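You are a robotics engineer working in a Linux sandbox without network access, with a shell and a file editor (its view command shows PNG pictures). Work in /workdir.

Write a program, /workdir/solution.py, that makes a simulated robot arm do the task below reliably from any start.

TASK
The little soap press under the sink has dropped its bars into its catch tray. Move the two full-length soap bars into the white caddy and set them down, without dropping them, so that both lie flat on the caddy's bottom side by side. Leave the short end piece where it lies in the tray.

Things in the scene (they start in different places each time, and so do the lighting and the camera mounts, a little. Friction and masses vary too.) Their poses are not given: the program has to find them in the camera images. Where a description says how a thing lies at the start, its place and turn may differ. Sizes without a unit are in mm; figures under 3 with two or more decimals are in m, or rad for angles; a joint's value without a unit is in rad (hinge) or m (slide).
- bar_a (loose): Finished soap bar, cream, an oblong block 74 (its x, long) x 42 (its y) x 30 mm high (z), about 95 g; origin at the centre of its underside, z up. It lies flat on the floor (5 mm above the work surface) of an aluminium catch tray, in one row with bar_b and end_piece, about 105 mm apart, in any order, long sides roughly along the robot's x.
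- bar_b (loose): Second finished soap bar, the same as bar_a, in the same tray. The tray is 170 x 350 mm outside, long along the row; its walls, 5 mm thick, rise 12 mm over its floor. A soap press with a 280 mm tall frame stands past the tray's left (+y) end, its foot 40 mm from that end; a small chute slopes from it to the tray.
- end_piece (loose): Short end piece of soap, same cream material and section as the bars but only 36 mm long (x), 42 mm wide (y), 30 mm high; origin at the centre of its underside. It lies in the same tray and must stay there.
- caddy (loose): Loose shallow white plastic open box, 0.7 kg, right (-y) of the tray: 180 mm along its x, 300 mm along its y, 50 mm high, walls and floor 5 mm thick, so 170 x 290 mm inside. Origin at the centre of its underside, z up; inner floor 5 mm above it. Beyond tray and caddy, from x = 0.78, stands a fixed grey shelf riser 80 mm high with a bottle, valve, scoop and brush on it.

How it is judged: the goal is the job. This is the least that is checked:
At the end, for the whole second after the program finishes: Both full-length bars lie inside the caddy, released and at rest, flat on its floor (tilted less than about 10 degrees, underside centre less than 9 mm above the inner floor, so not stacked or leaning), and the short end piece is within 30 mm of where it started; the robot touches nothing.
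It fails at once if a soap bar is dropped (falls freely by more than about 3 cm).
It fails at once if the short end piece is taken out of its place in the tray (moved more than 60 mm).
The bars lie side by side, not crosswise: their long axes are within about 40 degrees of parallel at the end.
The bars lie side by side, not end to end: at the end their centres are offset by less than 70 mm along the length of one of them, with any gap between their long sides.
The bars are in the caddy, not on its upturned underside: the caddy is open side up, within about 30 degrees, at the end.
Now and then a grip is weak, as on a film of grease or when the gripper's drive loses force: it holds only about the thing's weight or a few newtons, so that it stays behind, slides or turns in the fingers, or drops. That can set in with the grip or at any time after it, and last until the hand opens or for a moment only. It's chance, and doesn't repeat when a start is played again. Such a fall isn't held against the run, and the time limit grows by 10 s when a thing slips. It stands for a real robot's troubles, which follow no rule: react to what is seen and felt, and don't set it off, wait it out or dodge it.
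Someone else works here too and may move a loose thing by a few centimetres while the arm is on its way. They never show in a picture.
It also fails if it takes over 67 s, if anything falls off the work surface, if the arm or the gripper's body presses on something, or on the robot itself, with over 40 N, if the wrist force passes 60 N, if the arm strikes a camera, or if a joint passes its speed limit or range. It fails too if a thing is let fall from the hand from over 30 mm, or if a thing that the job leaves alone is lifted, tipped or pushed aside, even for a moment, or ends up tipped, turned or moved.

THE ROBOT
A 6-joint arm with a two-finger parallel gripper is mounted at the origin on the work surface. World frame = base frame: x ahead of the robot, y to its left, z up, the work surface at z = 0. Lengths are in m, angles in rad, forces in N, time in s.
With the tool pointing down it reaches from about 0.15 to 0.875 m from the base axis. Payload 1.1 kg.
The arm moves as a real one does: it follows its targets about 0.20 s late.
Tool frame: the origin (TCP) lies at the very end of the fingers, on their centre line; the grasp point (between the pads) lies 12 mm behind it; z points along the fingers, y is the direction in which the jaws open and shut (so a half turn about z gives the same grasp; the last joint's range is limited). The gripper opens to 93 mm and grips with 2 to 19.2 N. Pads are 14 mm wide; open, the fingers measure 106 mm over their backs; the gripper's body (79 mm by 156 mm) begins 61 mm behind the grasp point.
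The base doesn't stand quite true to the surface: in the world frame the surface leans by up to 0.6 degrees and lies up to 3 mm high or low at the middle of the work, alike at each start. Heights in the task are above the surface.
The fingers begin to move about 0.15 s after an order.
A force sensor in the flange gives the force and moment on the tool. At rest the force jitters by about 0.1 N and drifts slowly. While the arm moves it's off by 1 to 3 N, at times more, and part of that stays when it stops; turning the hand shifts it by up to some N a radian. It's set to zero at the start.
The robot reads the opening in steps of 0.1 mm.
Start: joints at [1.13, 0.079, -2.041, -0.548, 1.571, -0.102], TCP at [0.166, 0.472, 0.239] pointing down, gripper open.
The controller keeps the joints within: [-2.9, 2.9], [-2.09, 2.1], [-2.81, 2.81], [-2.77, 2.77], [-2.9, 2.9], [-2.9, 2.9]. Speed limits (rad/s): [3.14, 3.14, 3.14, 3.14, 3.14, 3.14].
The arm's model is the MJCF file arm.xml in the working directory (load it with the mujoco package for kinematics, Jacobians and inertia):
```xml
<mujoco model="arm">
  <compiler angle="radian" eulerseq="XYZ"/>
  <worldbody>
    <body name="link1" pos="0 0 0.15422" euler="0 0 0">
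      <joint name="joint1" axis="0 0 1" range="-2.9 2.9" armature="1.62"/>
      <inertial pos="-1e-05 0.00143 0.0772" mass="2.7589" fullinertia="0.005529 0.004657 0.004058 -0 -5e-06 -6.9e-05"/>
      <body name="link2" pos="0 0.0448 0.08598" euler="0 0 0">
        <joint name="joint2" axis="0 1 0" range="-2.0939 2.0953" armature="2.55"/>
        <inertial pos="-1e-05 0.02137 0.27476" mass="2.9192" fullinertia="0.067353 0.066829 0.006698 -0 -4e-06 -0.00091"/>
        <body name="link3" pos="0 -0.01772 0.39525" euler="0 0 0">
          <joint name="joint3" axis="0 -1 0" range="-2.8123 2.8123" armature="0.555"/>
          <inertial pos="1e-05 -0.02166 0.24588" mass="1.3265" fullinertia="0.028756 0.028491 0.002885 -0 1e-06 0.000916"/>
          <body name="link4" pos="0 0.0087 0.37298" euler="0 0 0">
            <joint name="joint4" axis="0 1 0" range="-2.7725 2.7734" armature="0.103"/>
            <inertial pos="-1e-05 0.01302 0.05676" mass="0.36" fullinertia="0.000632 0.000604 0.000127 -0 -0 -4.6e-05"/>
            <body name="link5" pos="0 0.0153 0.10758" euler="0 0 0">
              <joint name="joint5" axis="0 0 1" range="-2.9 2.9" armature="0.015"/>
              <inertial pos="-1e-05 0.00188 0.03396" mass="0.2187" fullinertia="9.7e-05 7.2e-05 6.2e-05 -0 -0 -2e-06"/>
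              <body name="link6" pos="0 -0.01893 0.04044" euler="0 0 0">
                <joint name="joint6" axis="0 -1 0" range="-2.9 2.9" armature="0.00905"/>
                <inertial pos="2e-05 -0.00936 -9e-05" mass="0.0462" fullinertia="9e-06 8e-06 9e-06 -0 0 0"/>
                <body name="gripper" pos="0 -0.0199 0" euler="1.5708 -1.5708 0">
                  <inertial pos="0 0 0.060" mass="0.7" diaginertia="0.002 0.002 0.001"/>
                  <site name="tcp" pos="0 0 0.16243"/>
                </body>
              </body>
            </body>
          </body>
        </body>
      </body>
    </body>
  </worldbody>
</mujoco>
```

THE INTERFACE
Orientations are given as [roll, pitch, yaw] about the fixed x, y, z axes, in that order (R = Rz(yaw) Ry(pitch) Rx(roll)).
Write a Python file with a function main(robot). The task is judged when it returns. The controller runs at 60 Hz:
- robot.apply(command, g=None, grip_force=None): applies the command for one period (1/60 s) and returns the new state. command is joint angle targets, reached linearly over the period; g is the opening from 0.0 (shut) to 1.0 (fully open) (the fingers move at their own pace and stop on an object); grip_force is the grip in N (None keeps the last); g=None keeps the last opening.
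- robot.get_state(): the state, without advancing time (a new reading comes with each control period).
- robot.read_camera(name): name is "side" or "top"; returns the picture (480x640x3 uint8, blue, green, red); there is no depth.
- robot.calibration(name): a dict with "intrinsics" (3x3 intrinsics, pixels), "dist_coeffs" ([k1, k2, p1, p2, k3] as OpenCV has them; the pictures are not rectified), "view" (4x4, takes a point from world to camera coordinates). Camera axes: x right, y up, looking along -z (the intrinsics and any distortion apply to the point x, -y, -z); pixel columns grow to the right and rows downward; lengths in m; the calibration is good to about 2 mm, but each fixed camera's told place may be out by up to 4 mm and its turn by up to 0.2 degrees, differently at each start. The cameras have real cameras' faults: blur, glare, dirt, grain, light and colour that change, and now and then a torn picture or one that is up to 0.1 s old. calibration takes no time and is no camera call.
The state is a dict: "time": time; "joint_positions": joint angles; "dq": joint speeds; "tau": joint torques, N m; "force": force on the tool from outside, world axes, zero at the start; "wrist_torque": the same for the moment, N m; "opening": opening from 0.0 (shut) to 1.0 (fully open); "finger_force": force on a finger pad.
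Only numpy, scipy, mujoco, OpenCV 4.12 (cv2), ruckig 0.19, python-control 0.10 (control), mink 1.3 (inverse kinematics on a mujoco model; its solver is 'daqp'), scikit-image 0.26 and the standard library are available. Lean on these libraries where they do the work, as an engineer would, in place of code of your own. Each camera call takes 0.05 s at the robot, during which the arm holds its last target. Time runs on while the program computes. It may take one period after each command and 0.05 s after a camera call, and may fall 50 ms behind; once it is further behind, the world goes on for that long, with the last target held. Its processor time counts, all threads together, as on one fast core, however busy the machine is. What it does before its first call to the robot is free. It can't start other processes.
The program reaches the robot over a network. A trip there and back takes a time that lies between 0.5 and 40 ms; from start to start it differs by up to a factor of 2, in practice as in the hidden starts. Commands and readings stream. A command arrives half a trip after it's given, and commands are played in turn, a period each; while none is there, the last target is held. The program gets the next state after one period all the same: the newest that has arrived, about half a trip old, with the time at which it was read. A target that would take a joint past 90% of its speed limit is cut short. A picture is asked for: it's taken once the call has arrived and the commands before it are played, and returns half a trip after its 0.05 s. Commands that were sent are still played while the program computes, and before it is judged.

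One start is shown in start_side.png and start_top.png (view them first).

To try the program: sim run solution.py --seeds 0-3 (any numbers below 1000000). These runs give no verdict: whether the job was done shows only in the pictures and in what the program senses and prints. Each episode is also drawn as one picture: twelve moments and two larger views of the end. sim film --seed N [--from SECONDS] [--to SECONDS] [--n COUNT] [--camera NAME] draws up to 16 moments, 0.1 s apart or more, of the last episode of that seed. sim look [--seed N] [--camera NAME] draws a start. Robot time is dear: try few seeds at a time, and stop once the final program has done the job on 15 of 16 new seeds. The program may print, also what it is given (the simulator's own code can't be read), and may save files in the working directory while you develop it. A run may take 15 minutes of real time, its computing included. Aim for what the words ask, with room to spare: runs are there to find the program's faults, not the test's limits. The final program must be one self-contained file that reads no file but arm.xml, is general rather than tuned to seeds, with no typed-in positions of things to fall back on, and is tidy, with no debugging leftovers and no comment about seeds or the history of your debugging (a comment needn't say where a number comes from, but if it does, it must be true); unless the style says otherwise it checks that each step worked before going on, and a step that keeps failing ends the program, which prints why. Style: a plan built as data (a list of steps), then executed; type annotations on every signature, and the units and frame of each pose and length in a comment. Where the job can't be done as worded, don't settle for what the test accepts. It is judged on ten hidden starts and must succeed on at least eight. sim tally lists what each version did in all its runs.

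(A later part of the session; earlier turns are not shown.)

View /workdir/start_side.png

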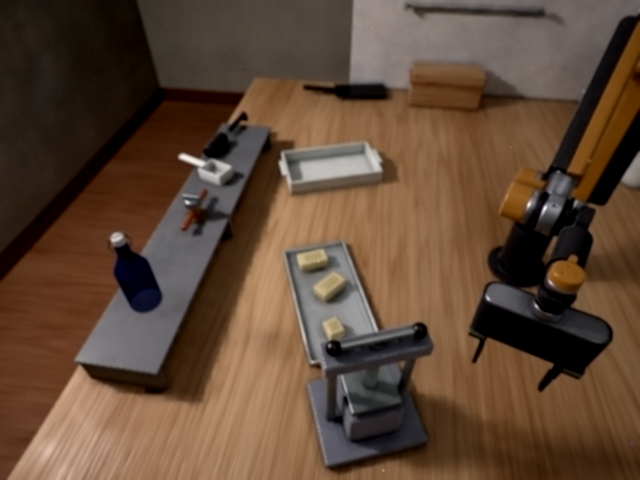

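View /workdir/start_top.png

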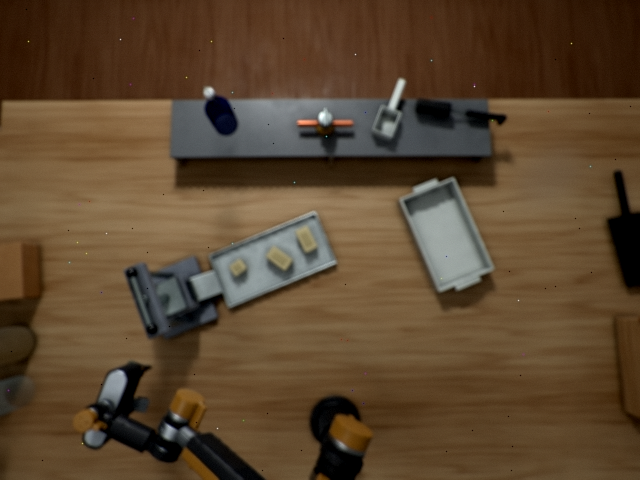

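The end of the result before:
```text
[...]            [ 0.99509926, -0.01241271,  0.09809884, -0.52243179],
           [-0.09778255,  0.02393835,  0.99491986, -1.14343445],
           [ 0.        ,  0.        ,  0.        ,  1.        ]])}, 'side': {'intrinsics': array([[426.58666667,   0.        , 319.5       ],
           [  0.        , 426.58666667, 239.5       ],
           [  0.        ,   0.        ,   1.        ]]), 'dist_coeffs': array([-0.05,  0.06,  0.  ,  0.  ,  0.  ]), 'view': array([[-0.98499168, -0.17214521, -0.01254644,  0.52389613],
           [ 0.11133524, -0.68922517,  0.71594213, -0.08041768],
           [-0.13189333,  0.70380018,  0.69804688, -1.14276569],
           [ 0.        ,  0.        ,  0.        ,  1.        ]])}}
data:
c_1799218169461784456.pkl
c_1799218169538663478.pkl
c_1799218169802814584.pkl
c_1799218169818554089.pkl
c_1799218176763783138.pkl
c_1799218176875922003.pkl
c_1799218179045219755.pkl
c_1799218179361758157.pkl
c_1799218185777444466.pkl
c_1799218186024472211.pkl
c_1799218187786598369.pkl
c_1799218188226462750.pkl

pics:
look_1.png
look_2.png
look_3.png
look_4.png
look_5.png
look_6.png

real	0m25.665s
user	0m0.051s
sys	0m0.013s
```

```bash
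cd /workdir; cat > v.py <<'E'
import cv2,numpy as np,pickle,glob
F=sorted(glob.glob('data/c_*.pkl'))
I=[]
for f in F:
    d=pickle.load(open(f,'rb'))
    print(np.linalg.inv(d['cal']['top']['view'])[:3,3],np.linalg.inv(d['cal']['side']['view'])[:3,3])
    I.append(d['top'][0][120:400,80:600])
cv2.imwrite('m.png',np.vstack([np.hstack(I[i:i+3]) for i in range(0,12,3)]))
E
python v.py
```

View /workdir/m.png

```text
[0.42272632 0.04738548 1.20105013] [0.37010129 0.84945421 0.84306013]
[0.40945556 0.06430112 1.19971035] [0.38596415 0.84494378 0.8788153 ]
[0.41465208 0.03643501 1.17410332] [0.3905117  0.82751839 0.84329774]
[0.39976079 0.04637338 1.19679126] [0.39011067 0.84213055 0.85740084]
[0.40043346 0.03358374 1.20111836] [0.40592664 0.81575334 0.87193037]
[0.40862134 0.0588228  1.18801766] [0.37426348 0.83903902 0.86185147]
[0.43667832 0.03233087 1.18896238] [0.3915572  0.82626585 0.85498461]
[0.39695731 0.03791553 1.18035165] [0.37268051 0.82224768 0.86265293]
[0.43068249 0.05641268 1.19074382] [0.4058947  0.83047535 0.88038845]
[0.40784501 0.0452339  1.20045321] [0.4041416  0.84353142 0.86646319]
[0.43543838 0.03855372 1.20648723] [0.40797428 0.84484541 0.88077242]
[0.40683523 0.03897584 1.20652262] [0.39679871 0.82584122 0.88364263]
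```

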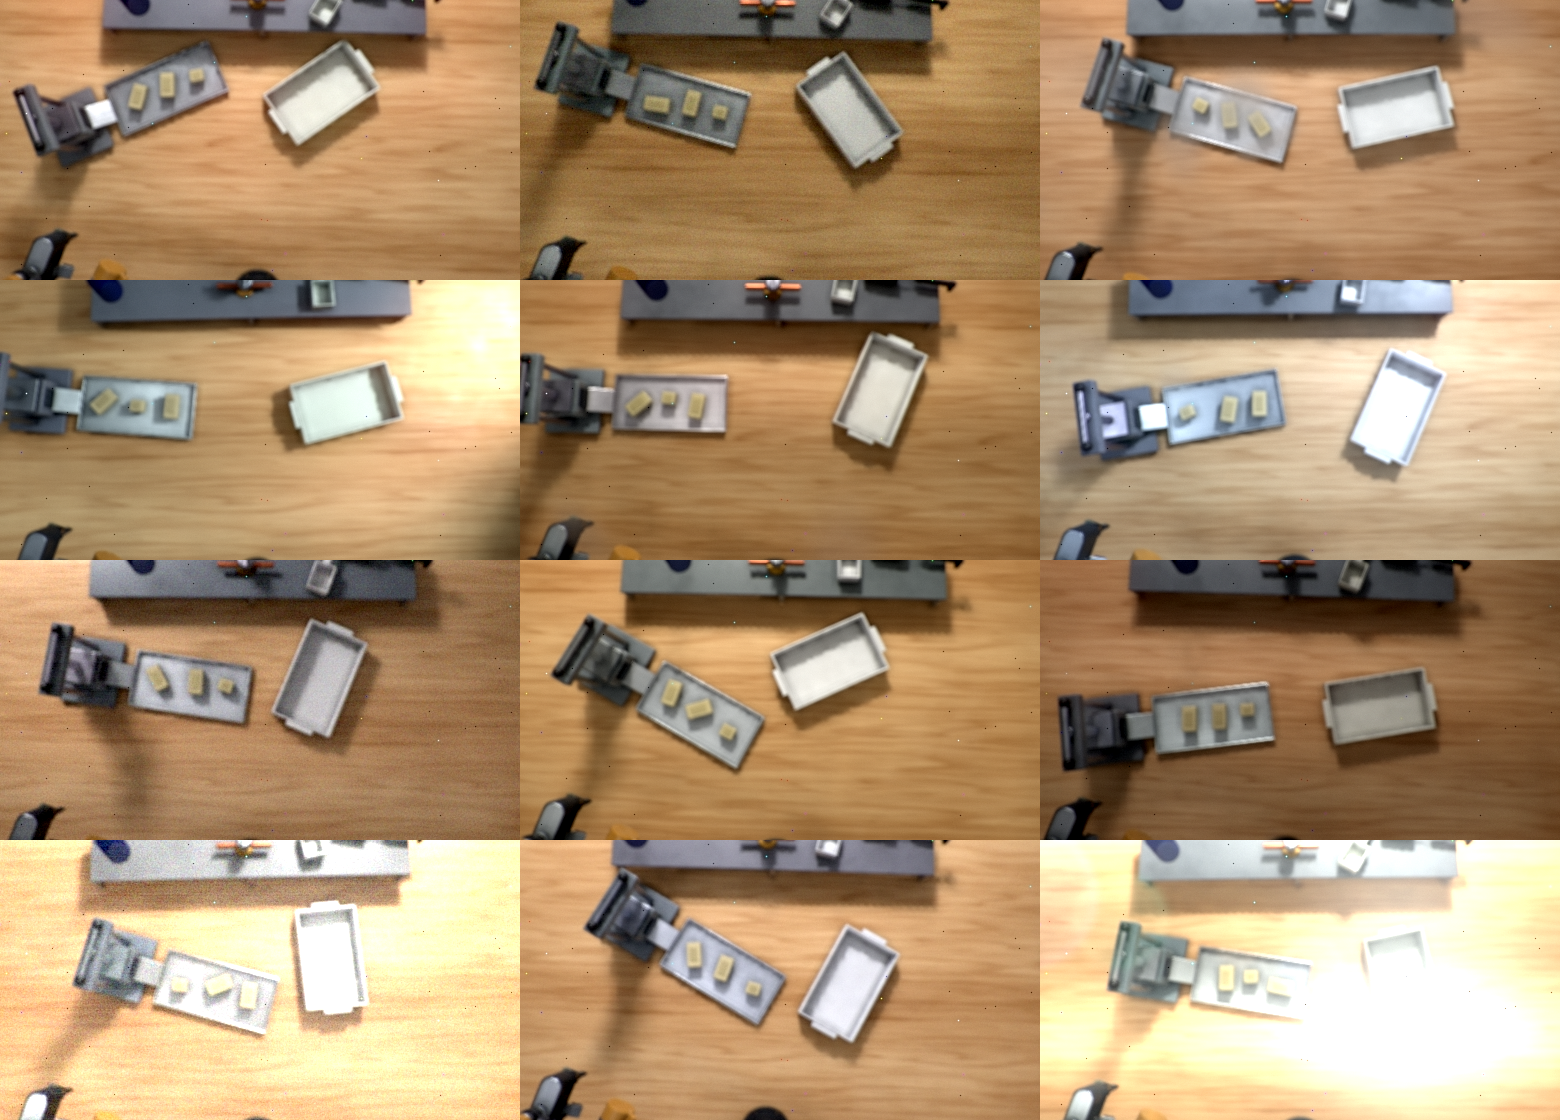

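```bash
cd /workdir; cat > v.py <<'E'
import cv2,numpy as np,pickle,glob
F=sorted(glob.glob('data/c_*.pkl'))
I=[]
for f in F:
    d=pickle.load(open(f,'rb'))
    I.append(d['side'][0][100:480,120:500])
cv2.imwrite('m.png',np.vstack([np.hstack(I[i:i+4]) for i in range(0,12,4)]))
d=pickle.load(open(F[11],'rb'))
e=pickle.load(open(F[9],'rb'))
cv2.imwrite('m2.png',np.vstack([np.hstack(d['top']),np.hstack(d['side']),np.hstack(e['top'])]))
E
python v.py
```

View /workdir/m.png

View /workdir/m2.png

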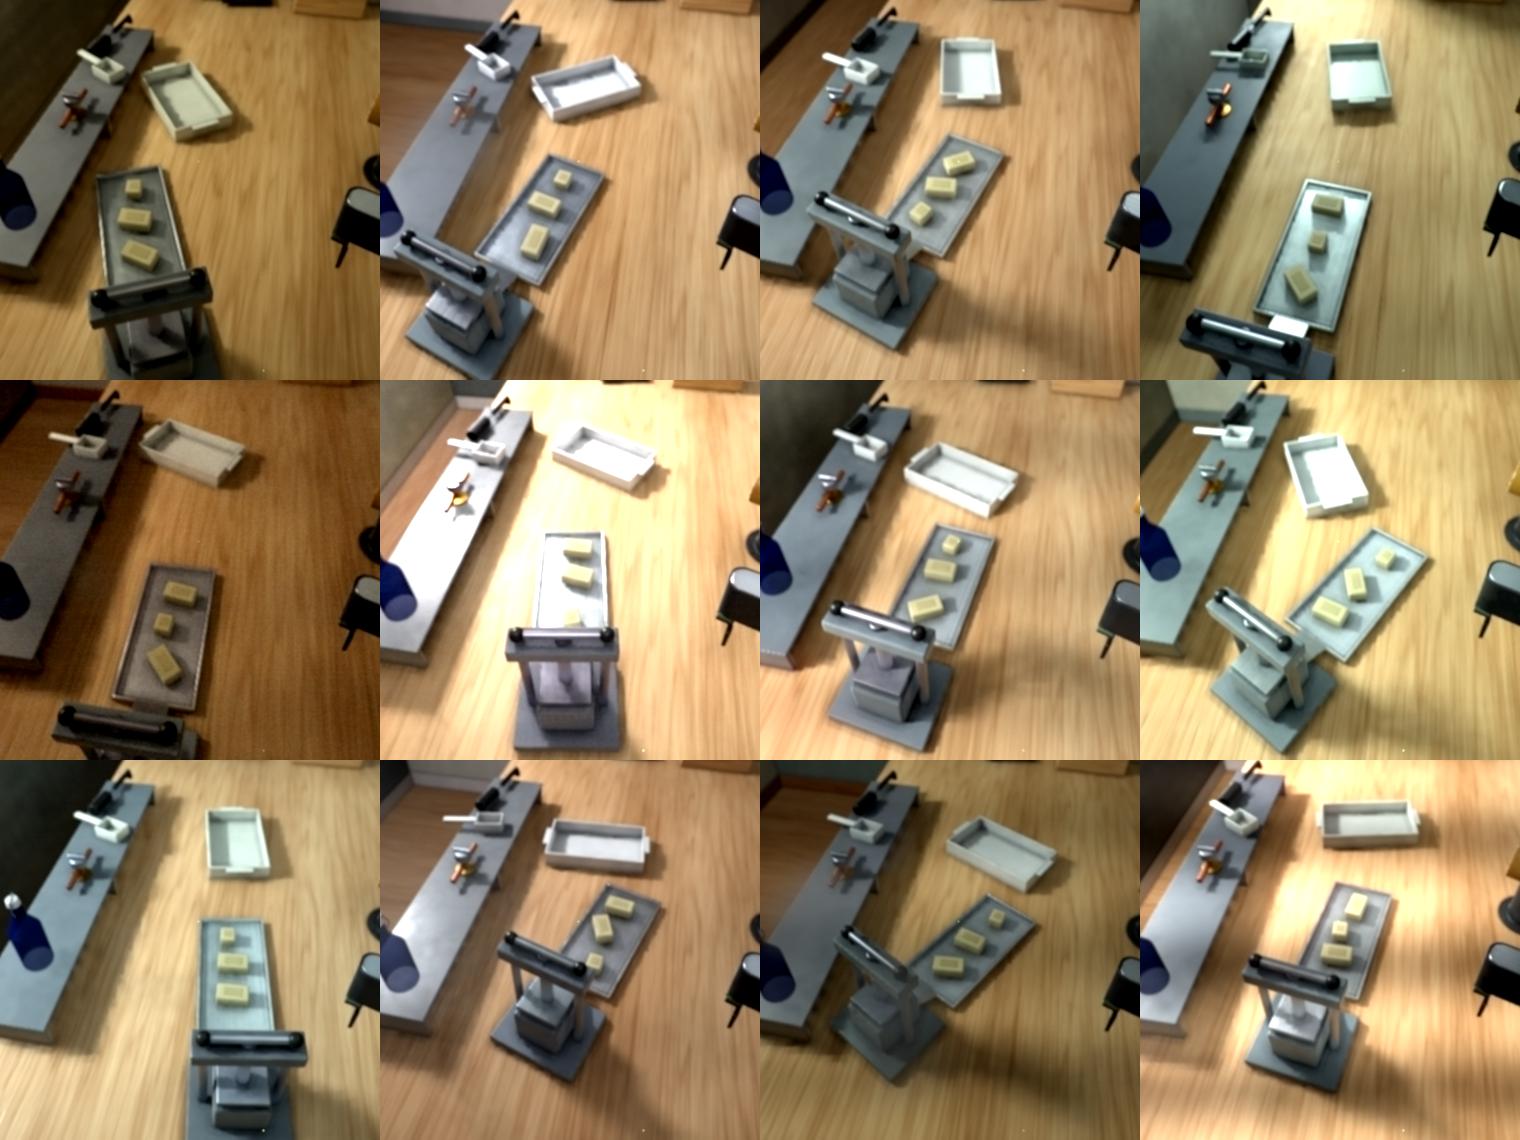

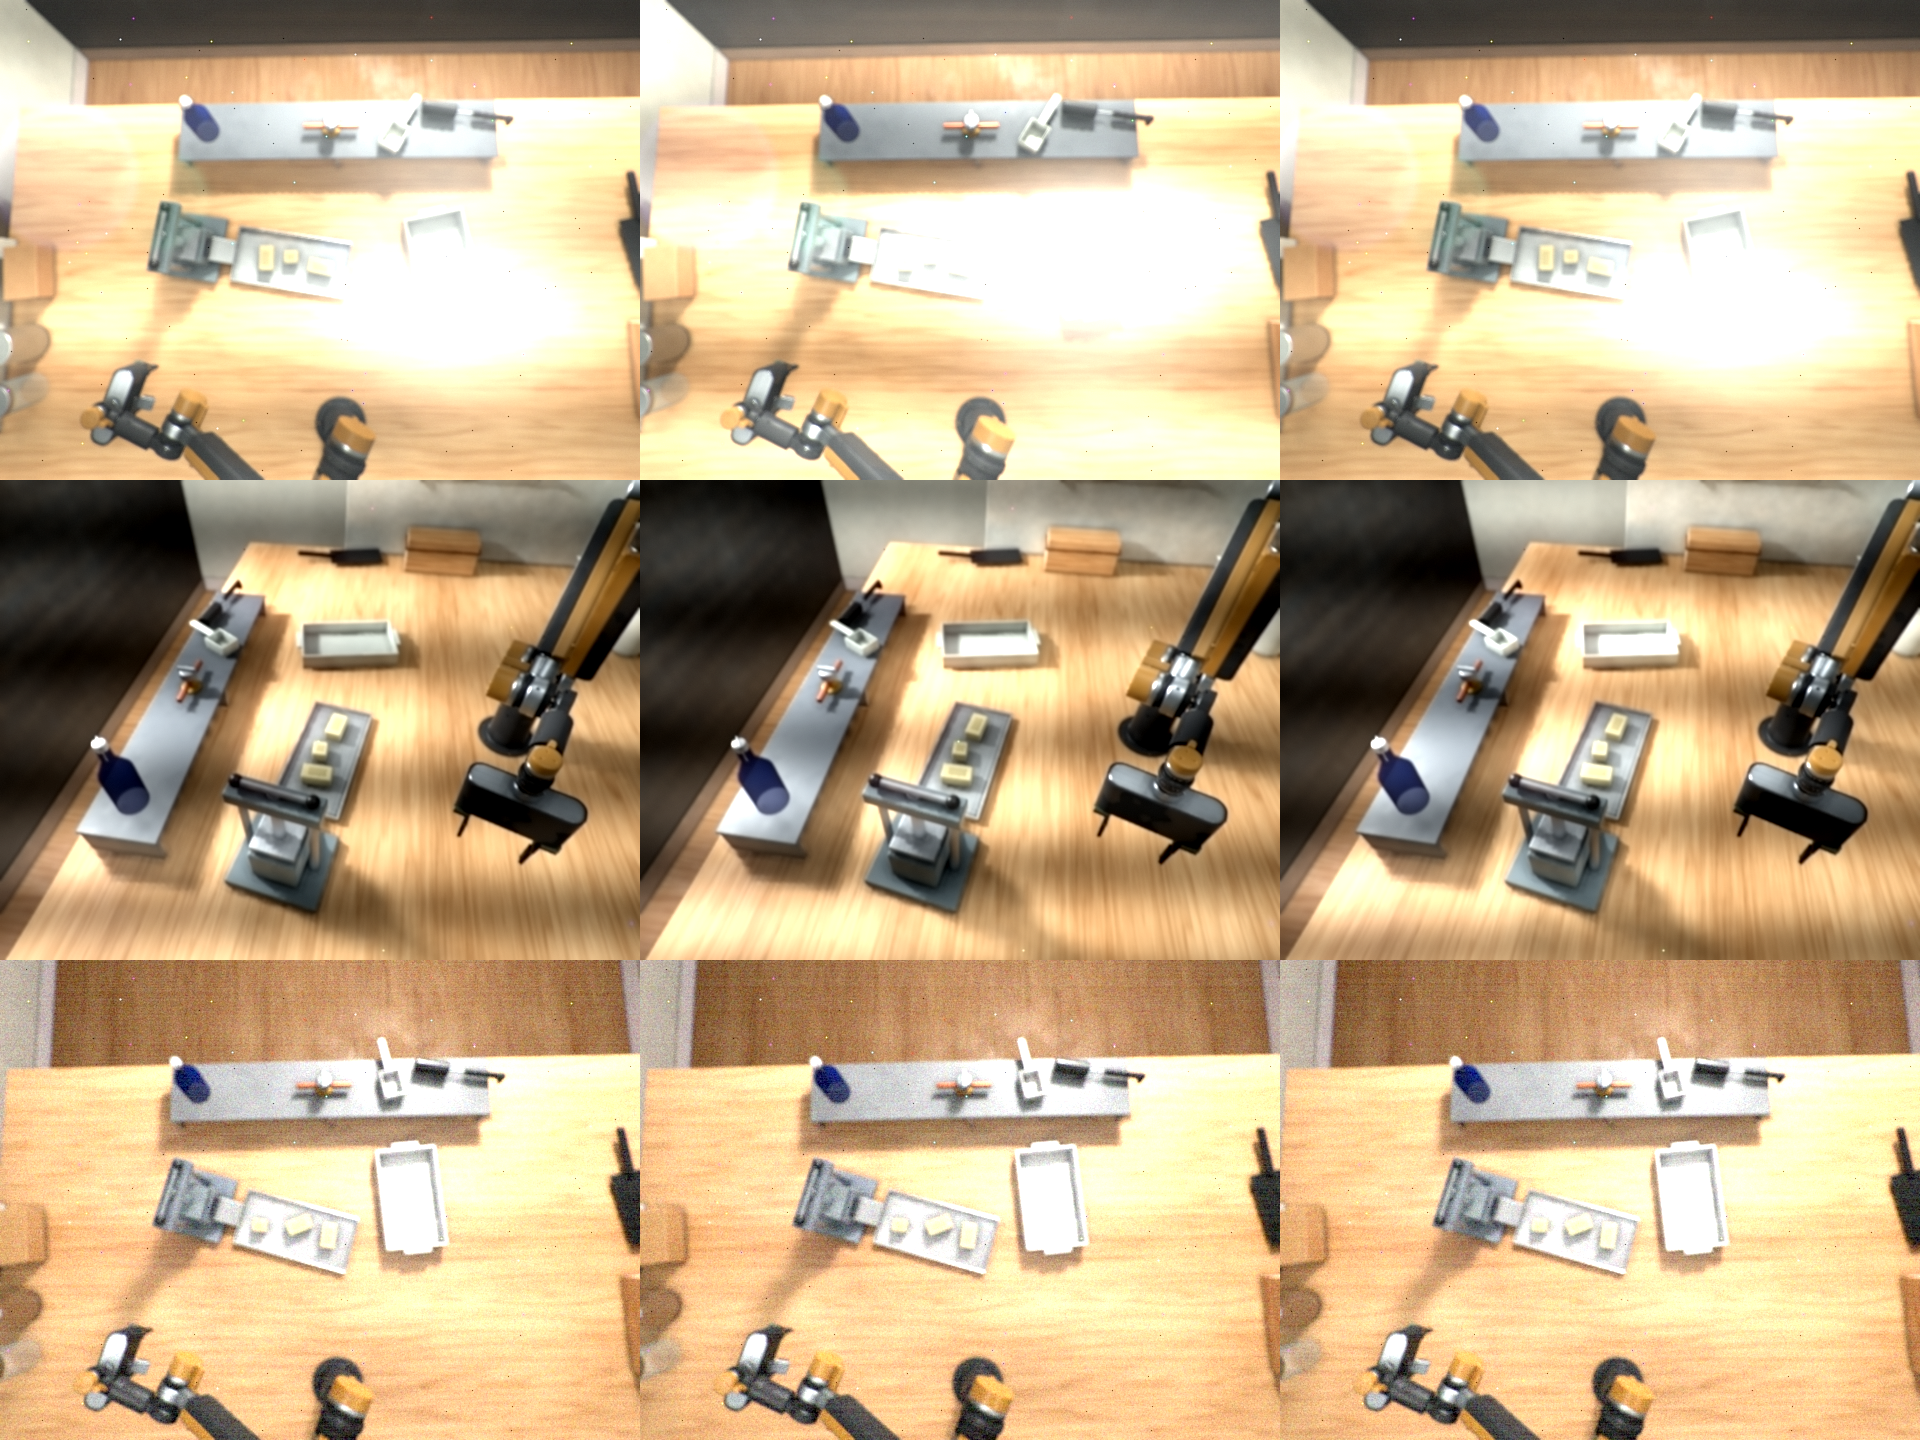

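```bash
cd /workdir; cat > v.py <<'E'
import cv2,numpy as np,pickle,glob
F=sorted(glob.glob('data/c_*.pkl'))
def proj(c,P):
    V=c['view'];p=(P@V[:3,:3].T+V[:3,3])*[1,-1,-1]
    return cv2.projectPoints(p.reshape(-1,3),np.zeros(3),np.zeros(3),c['intrinsics'],c['dist_coeffs'])[0].reshape(P.shape[:-1]+(2,)).astype(np.float32)
X,Y=np.meshgrid(np.arange(.8,.2,-.004),np.arange(.65,-.6,-.004),indexing='ij')
P=np.stack([X,Y,X*0+.02],-1)
rows=[]
for f in F:
    d=pickle.load(open(f,'rb'));row=[]
    for n in('top','side'):
        im=np.mean([cv2.medianBlur(i,3) for i in d[n]],0).astype(np.float32)
        r=cv2.remap(im,proj(d['cal'][n],P),None,cv2.INTER_LINEAR)
        B,G,R=np.log(r+10).transpose(2,0,1)
        w=R-B; wood=np.median(w)
        grey=(w<np.percentile(w,10))
        gb,rg=G-B,R-G
        g0=np.array([np.median(gb[grey]),np.median(rg[grey])]);w0=np.array([np.median(gb),np.median(rg)])
        print(n,g0.round(2),w0.round(2),end=' ')
        u=w0-g0
        s=((gb-g0[0])/u[0]-(rg-g0[1])/u[1])
        a=(w-g0.sum())/u.sum()
        row+=[r,np.dstack([a*170+20]*3),np.dstack([s*200+60]*3)]
    print()
    rows.append(np.hstack(row))
cv2.imwrite('m.png',np.clip(np.vstack(rows),0,255))
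E
python v.py
```

View /workdir/m.png

```text
top [-0.03  0.  ] [0.34 0.25] side [ 0.12 -0.02] [0.54 0.23] 
top [ 0.03 -0.03] [0.49 0.27] side [-0.06 -0.06] [0.33 0.21] 
top [-0.02 -0.02] [0.29 0.24] side [ 0.01 -0.07] [0.34 0.2 ] 
top [-0.03 -0.1 ] [0.31 0.19] side [ 0.02 -0.18] [0.33 0.08] 
top [0.01 0.03] [0.42 0.27] side [0.12 0.07] [0.64 0.35] 
top [-0.13 -0.11] [0.16 0.11] side [-0.08  0.01] [0.23 0.01] 
top [-0.05 -0.  ] [0.32 0.26] side [-0.02 -0.05] [0.32 0.19] 
top [ 0.02 -0.02] [0.43 0.26] side [ 0.02 -0.13] [0.38 0.11] 
top [ 0.   -0.03] [0.39 0.31] side [-0.01 -0.16] [0.29 0.13] 
top [-0.03 -0.04] [0.26 0.05] side [-0.04 -0.02] [0.29 0.23] 
top [-0.08 -0.02] [0.33 0.25] side [ 0.01 -0.1 ] [0.43 0.18] 
top [ 0.02 -0.05] [0.08 0.  ] side [-0.   -0.04] [0.3  0.12] 
[ WARN:0@1.012] global loadsave.cpp:1063 imwrite_ Unsupported depth image for selected encoder is fallbacked to CV_8U.
```

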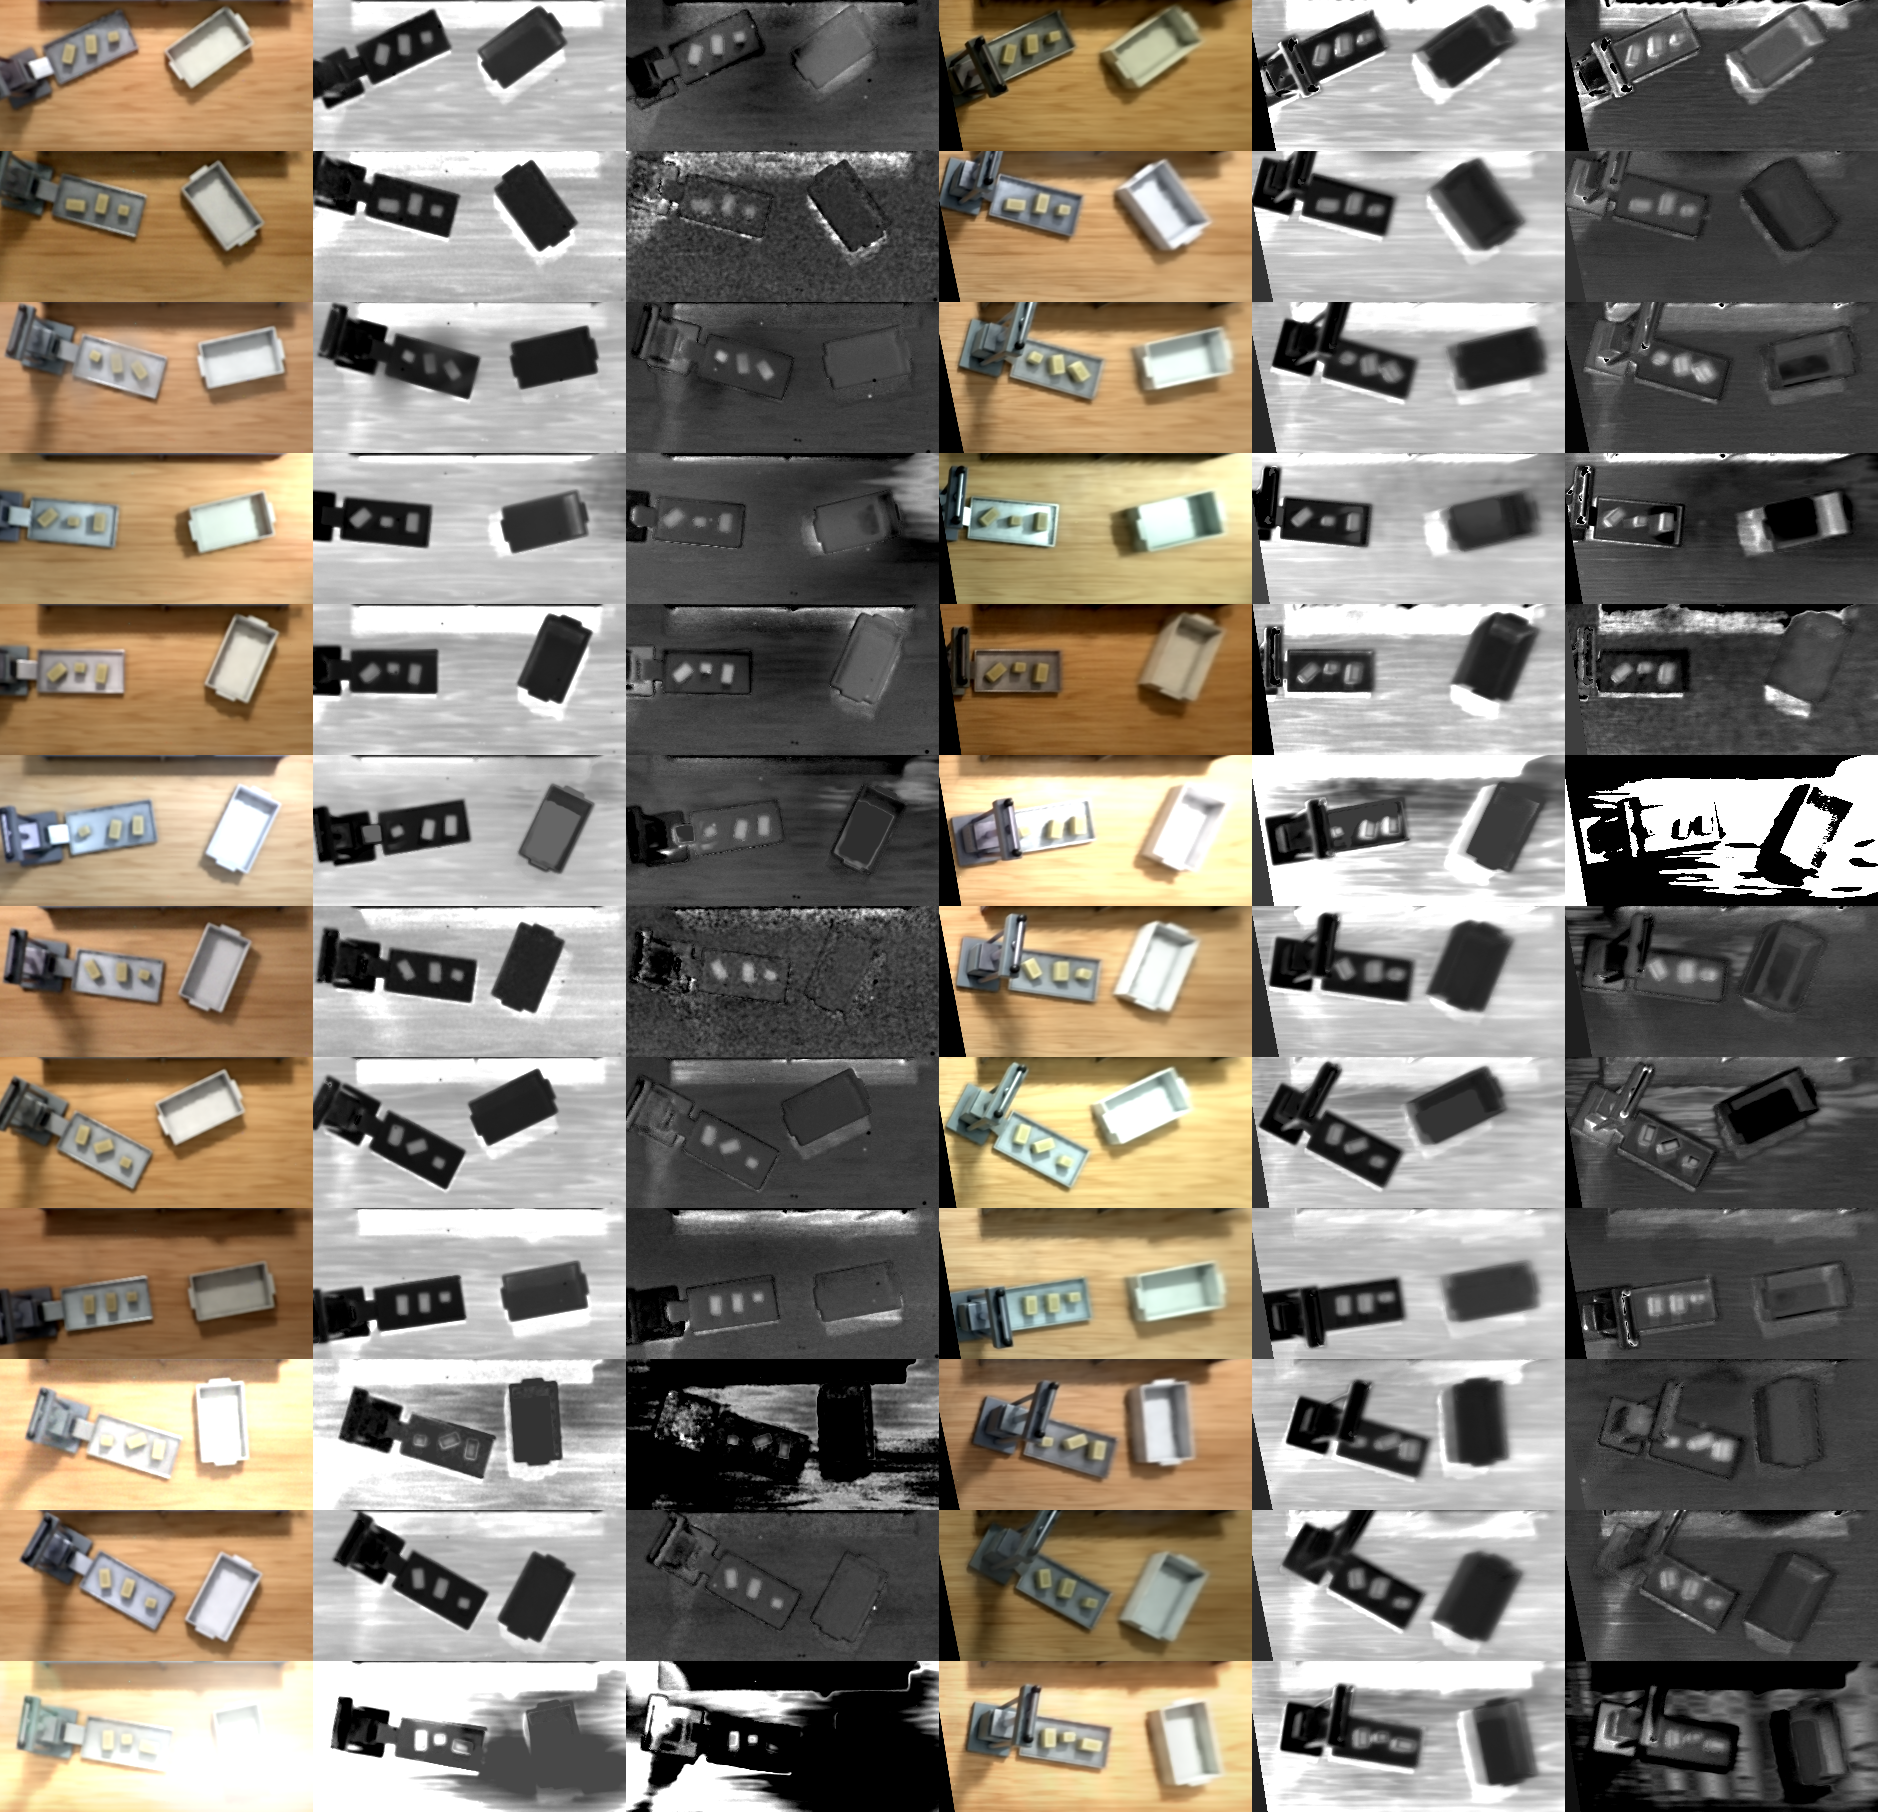

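```bash
cd /workdir; cat > v.py <<'E'
import cv2,numpy as np,pickle,glob,mujoco
from scipy.spatial.transform import Rotation as Ro
m=mujoco.MjModel.from_xml_path('arm.xml');D=mujoco.MjData(m)
for q in ([1.13, 0.079, -2.041, -0.548, 1.571, -0.102],[0, 0.079, -2.041, -0.548, 1.571, 0],[0, 0.079, -2.041, -0.548, 1.571, .5]):
    D.qpos[:]=q;mujoco.mj_kinematics(m,D);print(D.site_xpos,Ro.from_matrix(D.site_xmat[0].reshape(3,3)).as_euler('xyz'))
print(D.xpos)
F=sorted(glob.glob('data/c_*.pkl'))
d=pickle.load(open(F[7],'rb'))
a=np.mean(d['top'],0)[160:340,90:330];b=np.mean(d['side'],0)[240:480,150:390]
e=pickle.load(open(F[1],'rb'))
c=np.mean(e['side'],0)[240:480,100:340];g=np.mean(e['side'],0)[140:400,420:640]
up=lambda x:cv2.resize(x.astype(np.uint8),None,fx=4,fy=4,interpolation=cv2.INTER_CUBIC)
cv2.imwrite('m.png',np.hstack([up(np.vstack([a,np.zeros((60,240,3))])),up(b)]))
E
python v.py
```

View /workdir/m.png

```text
[[0.16585744 0.47139447 0.23808064]] [-3.14126381e+00  1.17667965e-03  1.23199640e+00]
[[0.49709966 0.05112159 0.23808064]] [-3.14138531e+00  1.20367395e-03 -3.67320769e-06]
[[0.49709995 0.05112151 0.23808064]] [ 3.14119799e+00  1.15396722e-03 -5.00004026e-01]
[[0.         0.         0.        ]
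 [0.         0.         0.15422   ]
 [0.         0.0448     0.2402    ]
 [0.03119228 0.02708    0.63421726]
 [0.34932202 0.03578    0.43951865]
 [0.45690194 0.05108    0.43938916]
 [0.49731913 0.05108386 0.4204105 ]
 [0.49729518 0.05108791 0.40051052]]
```

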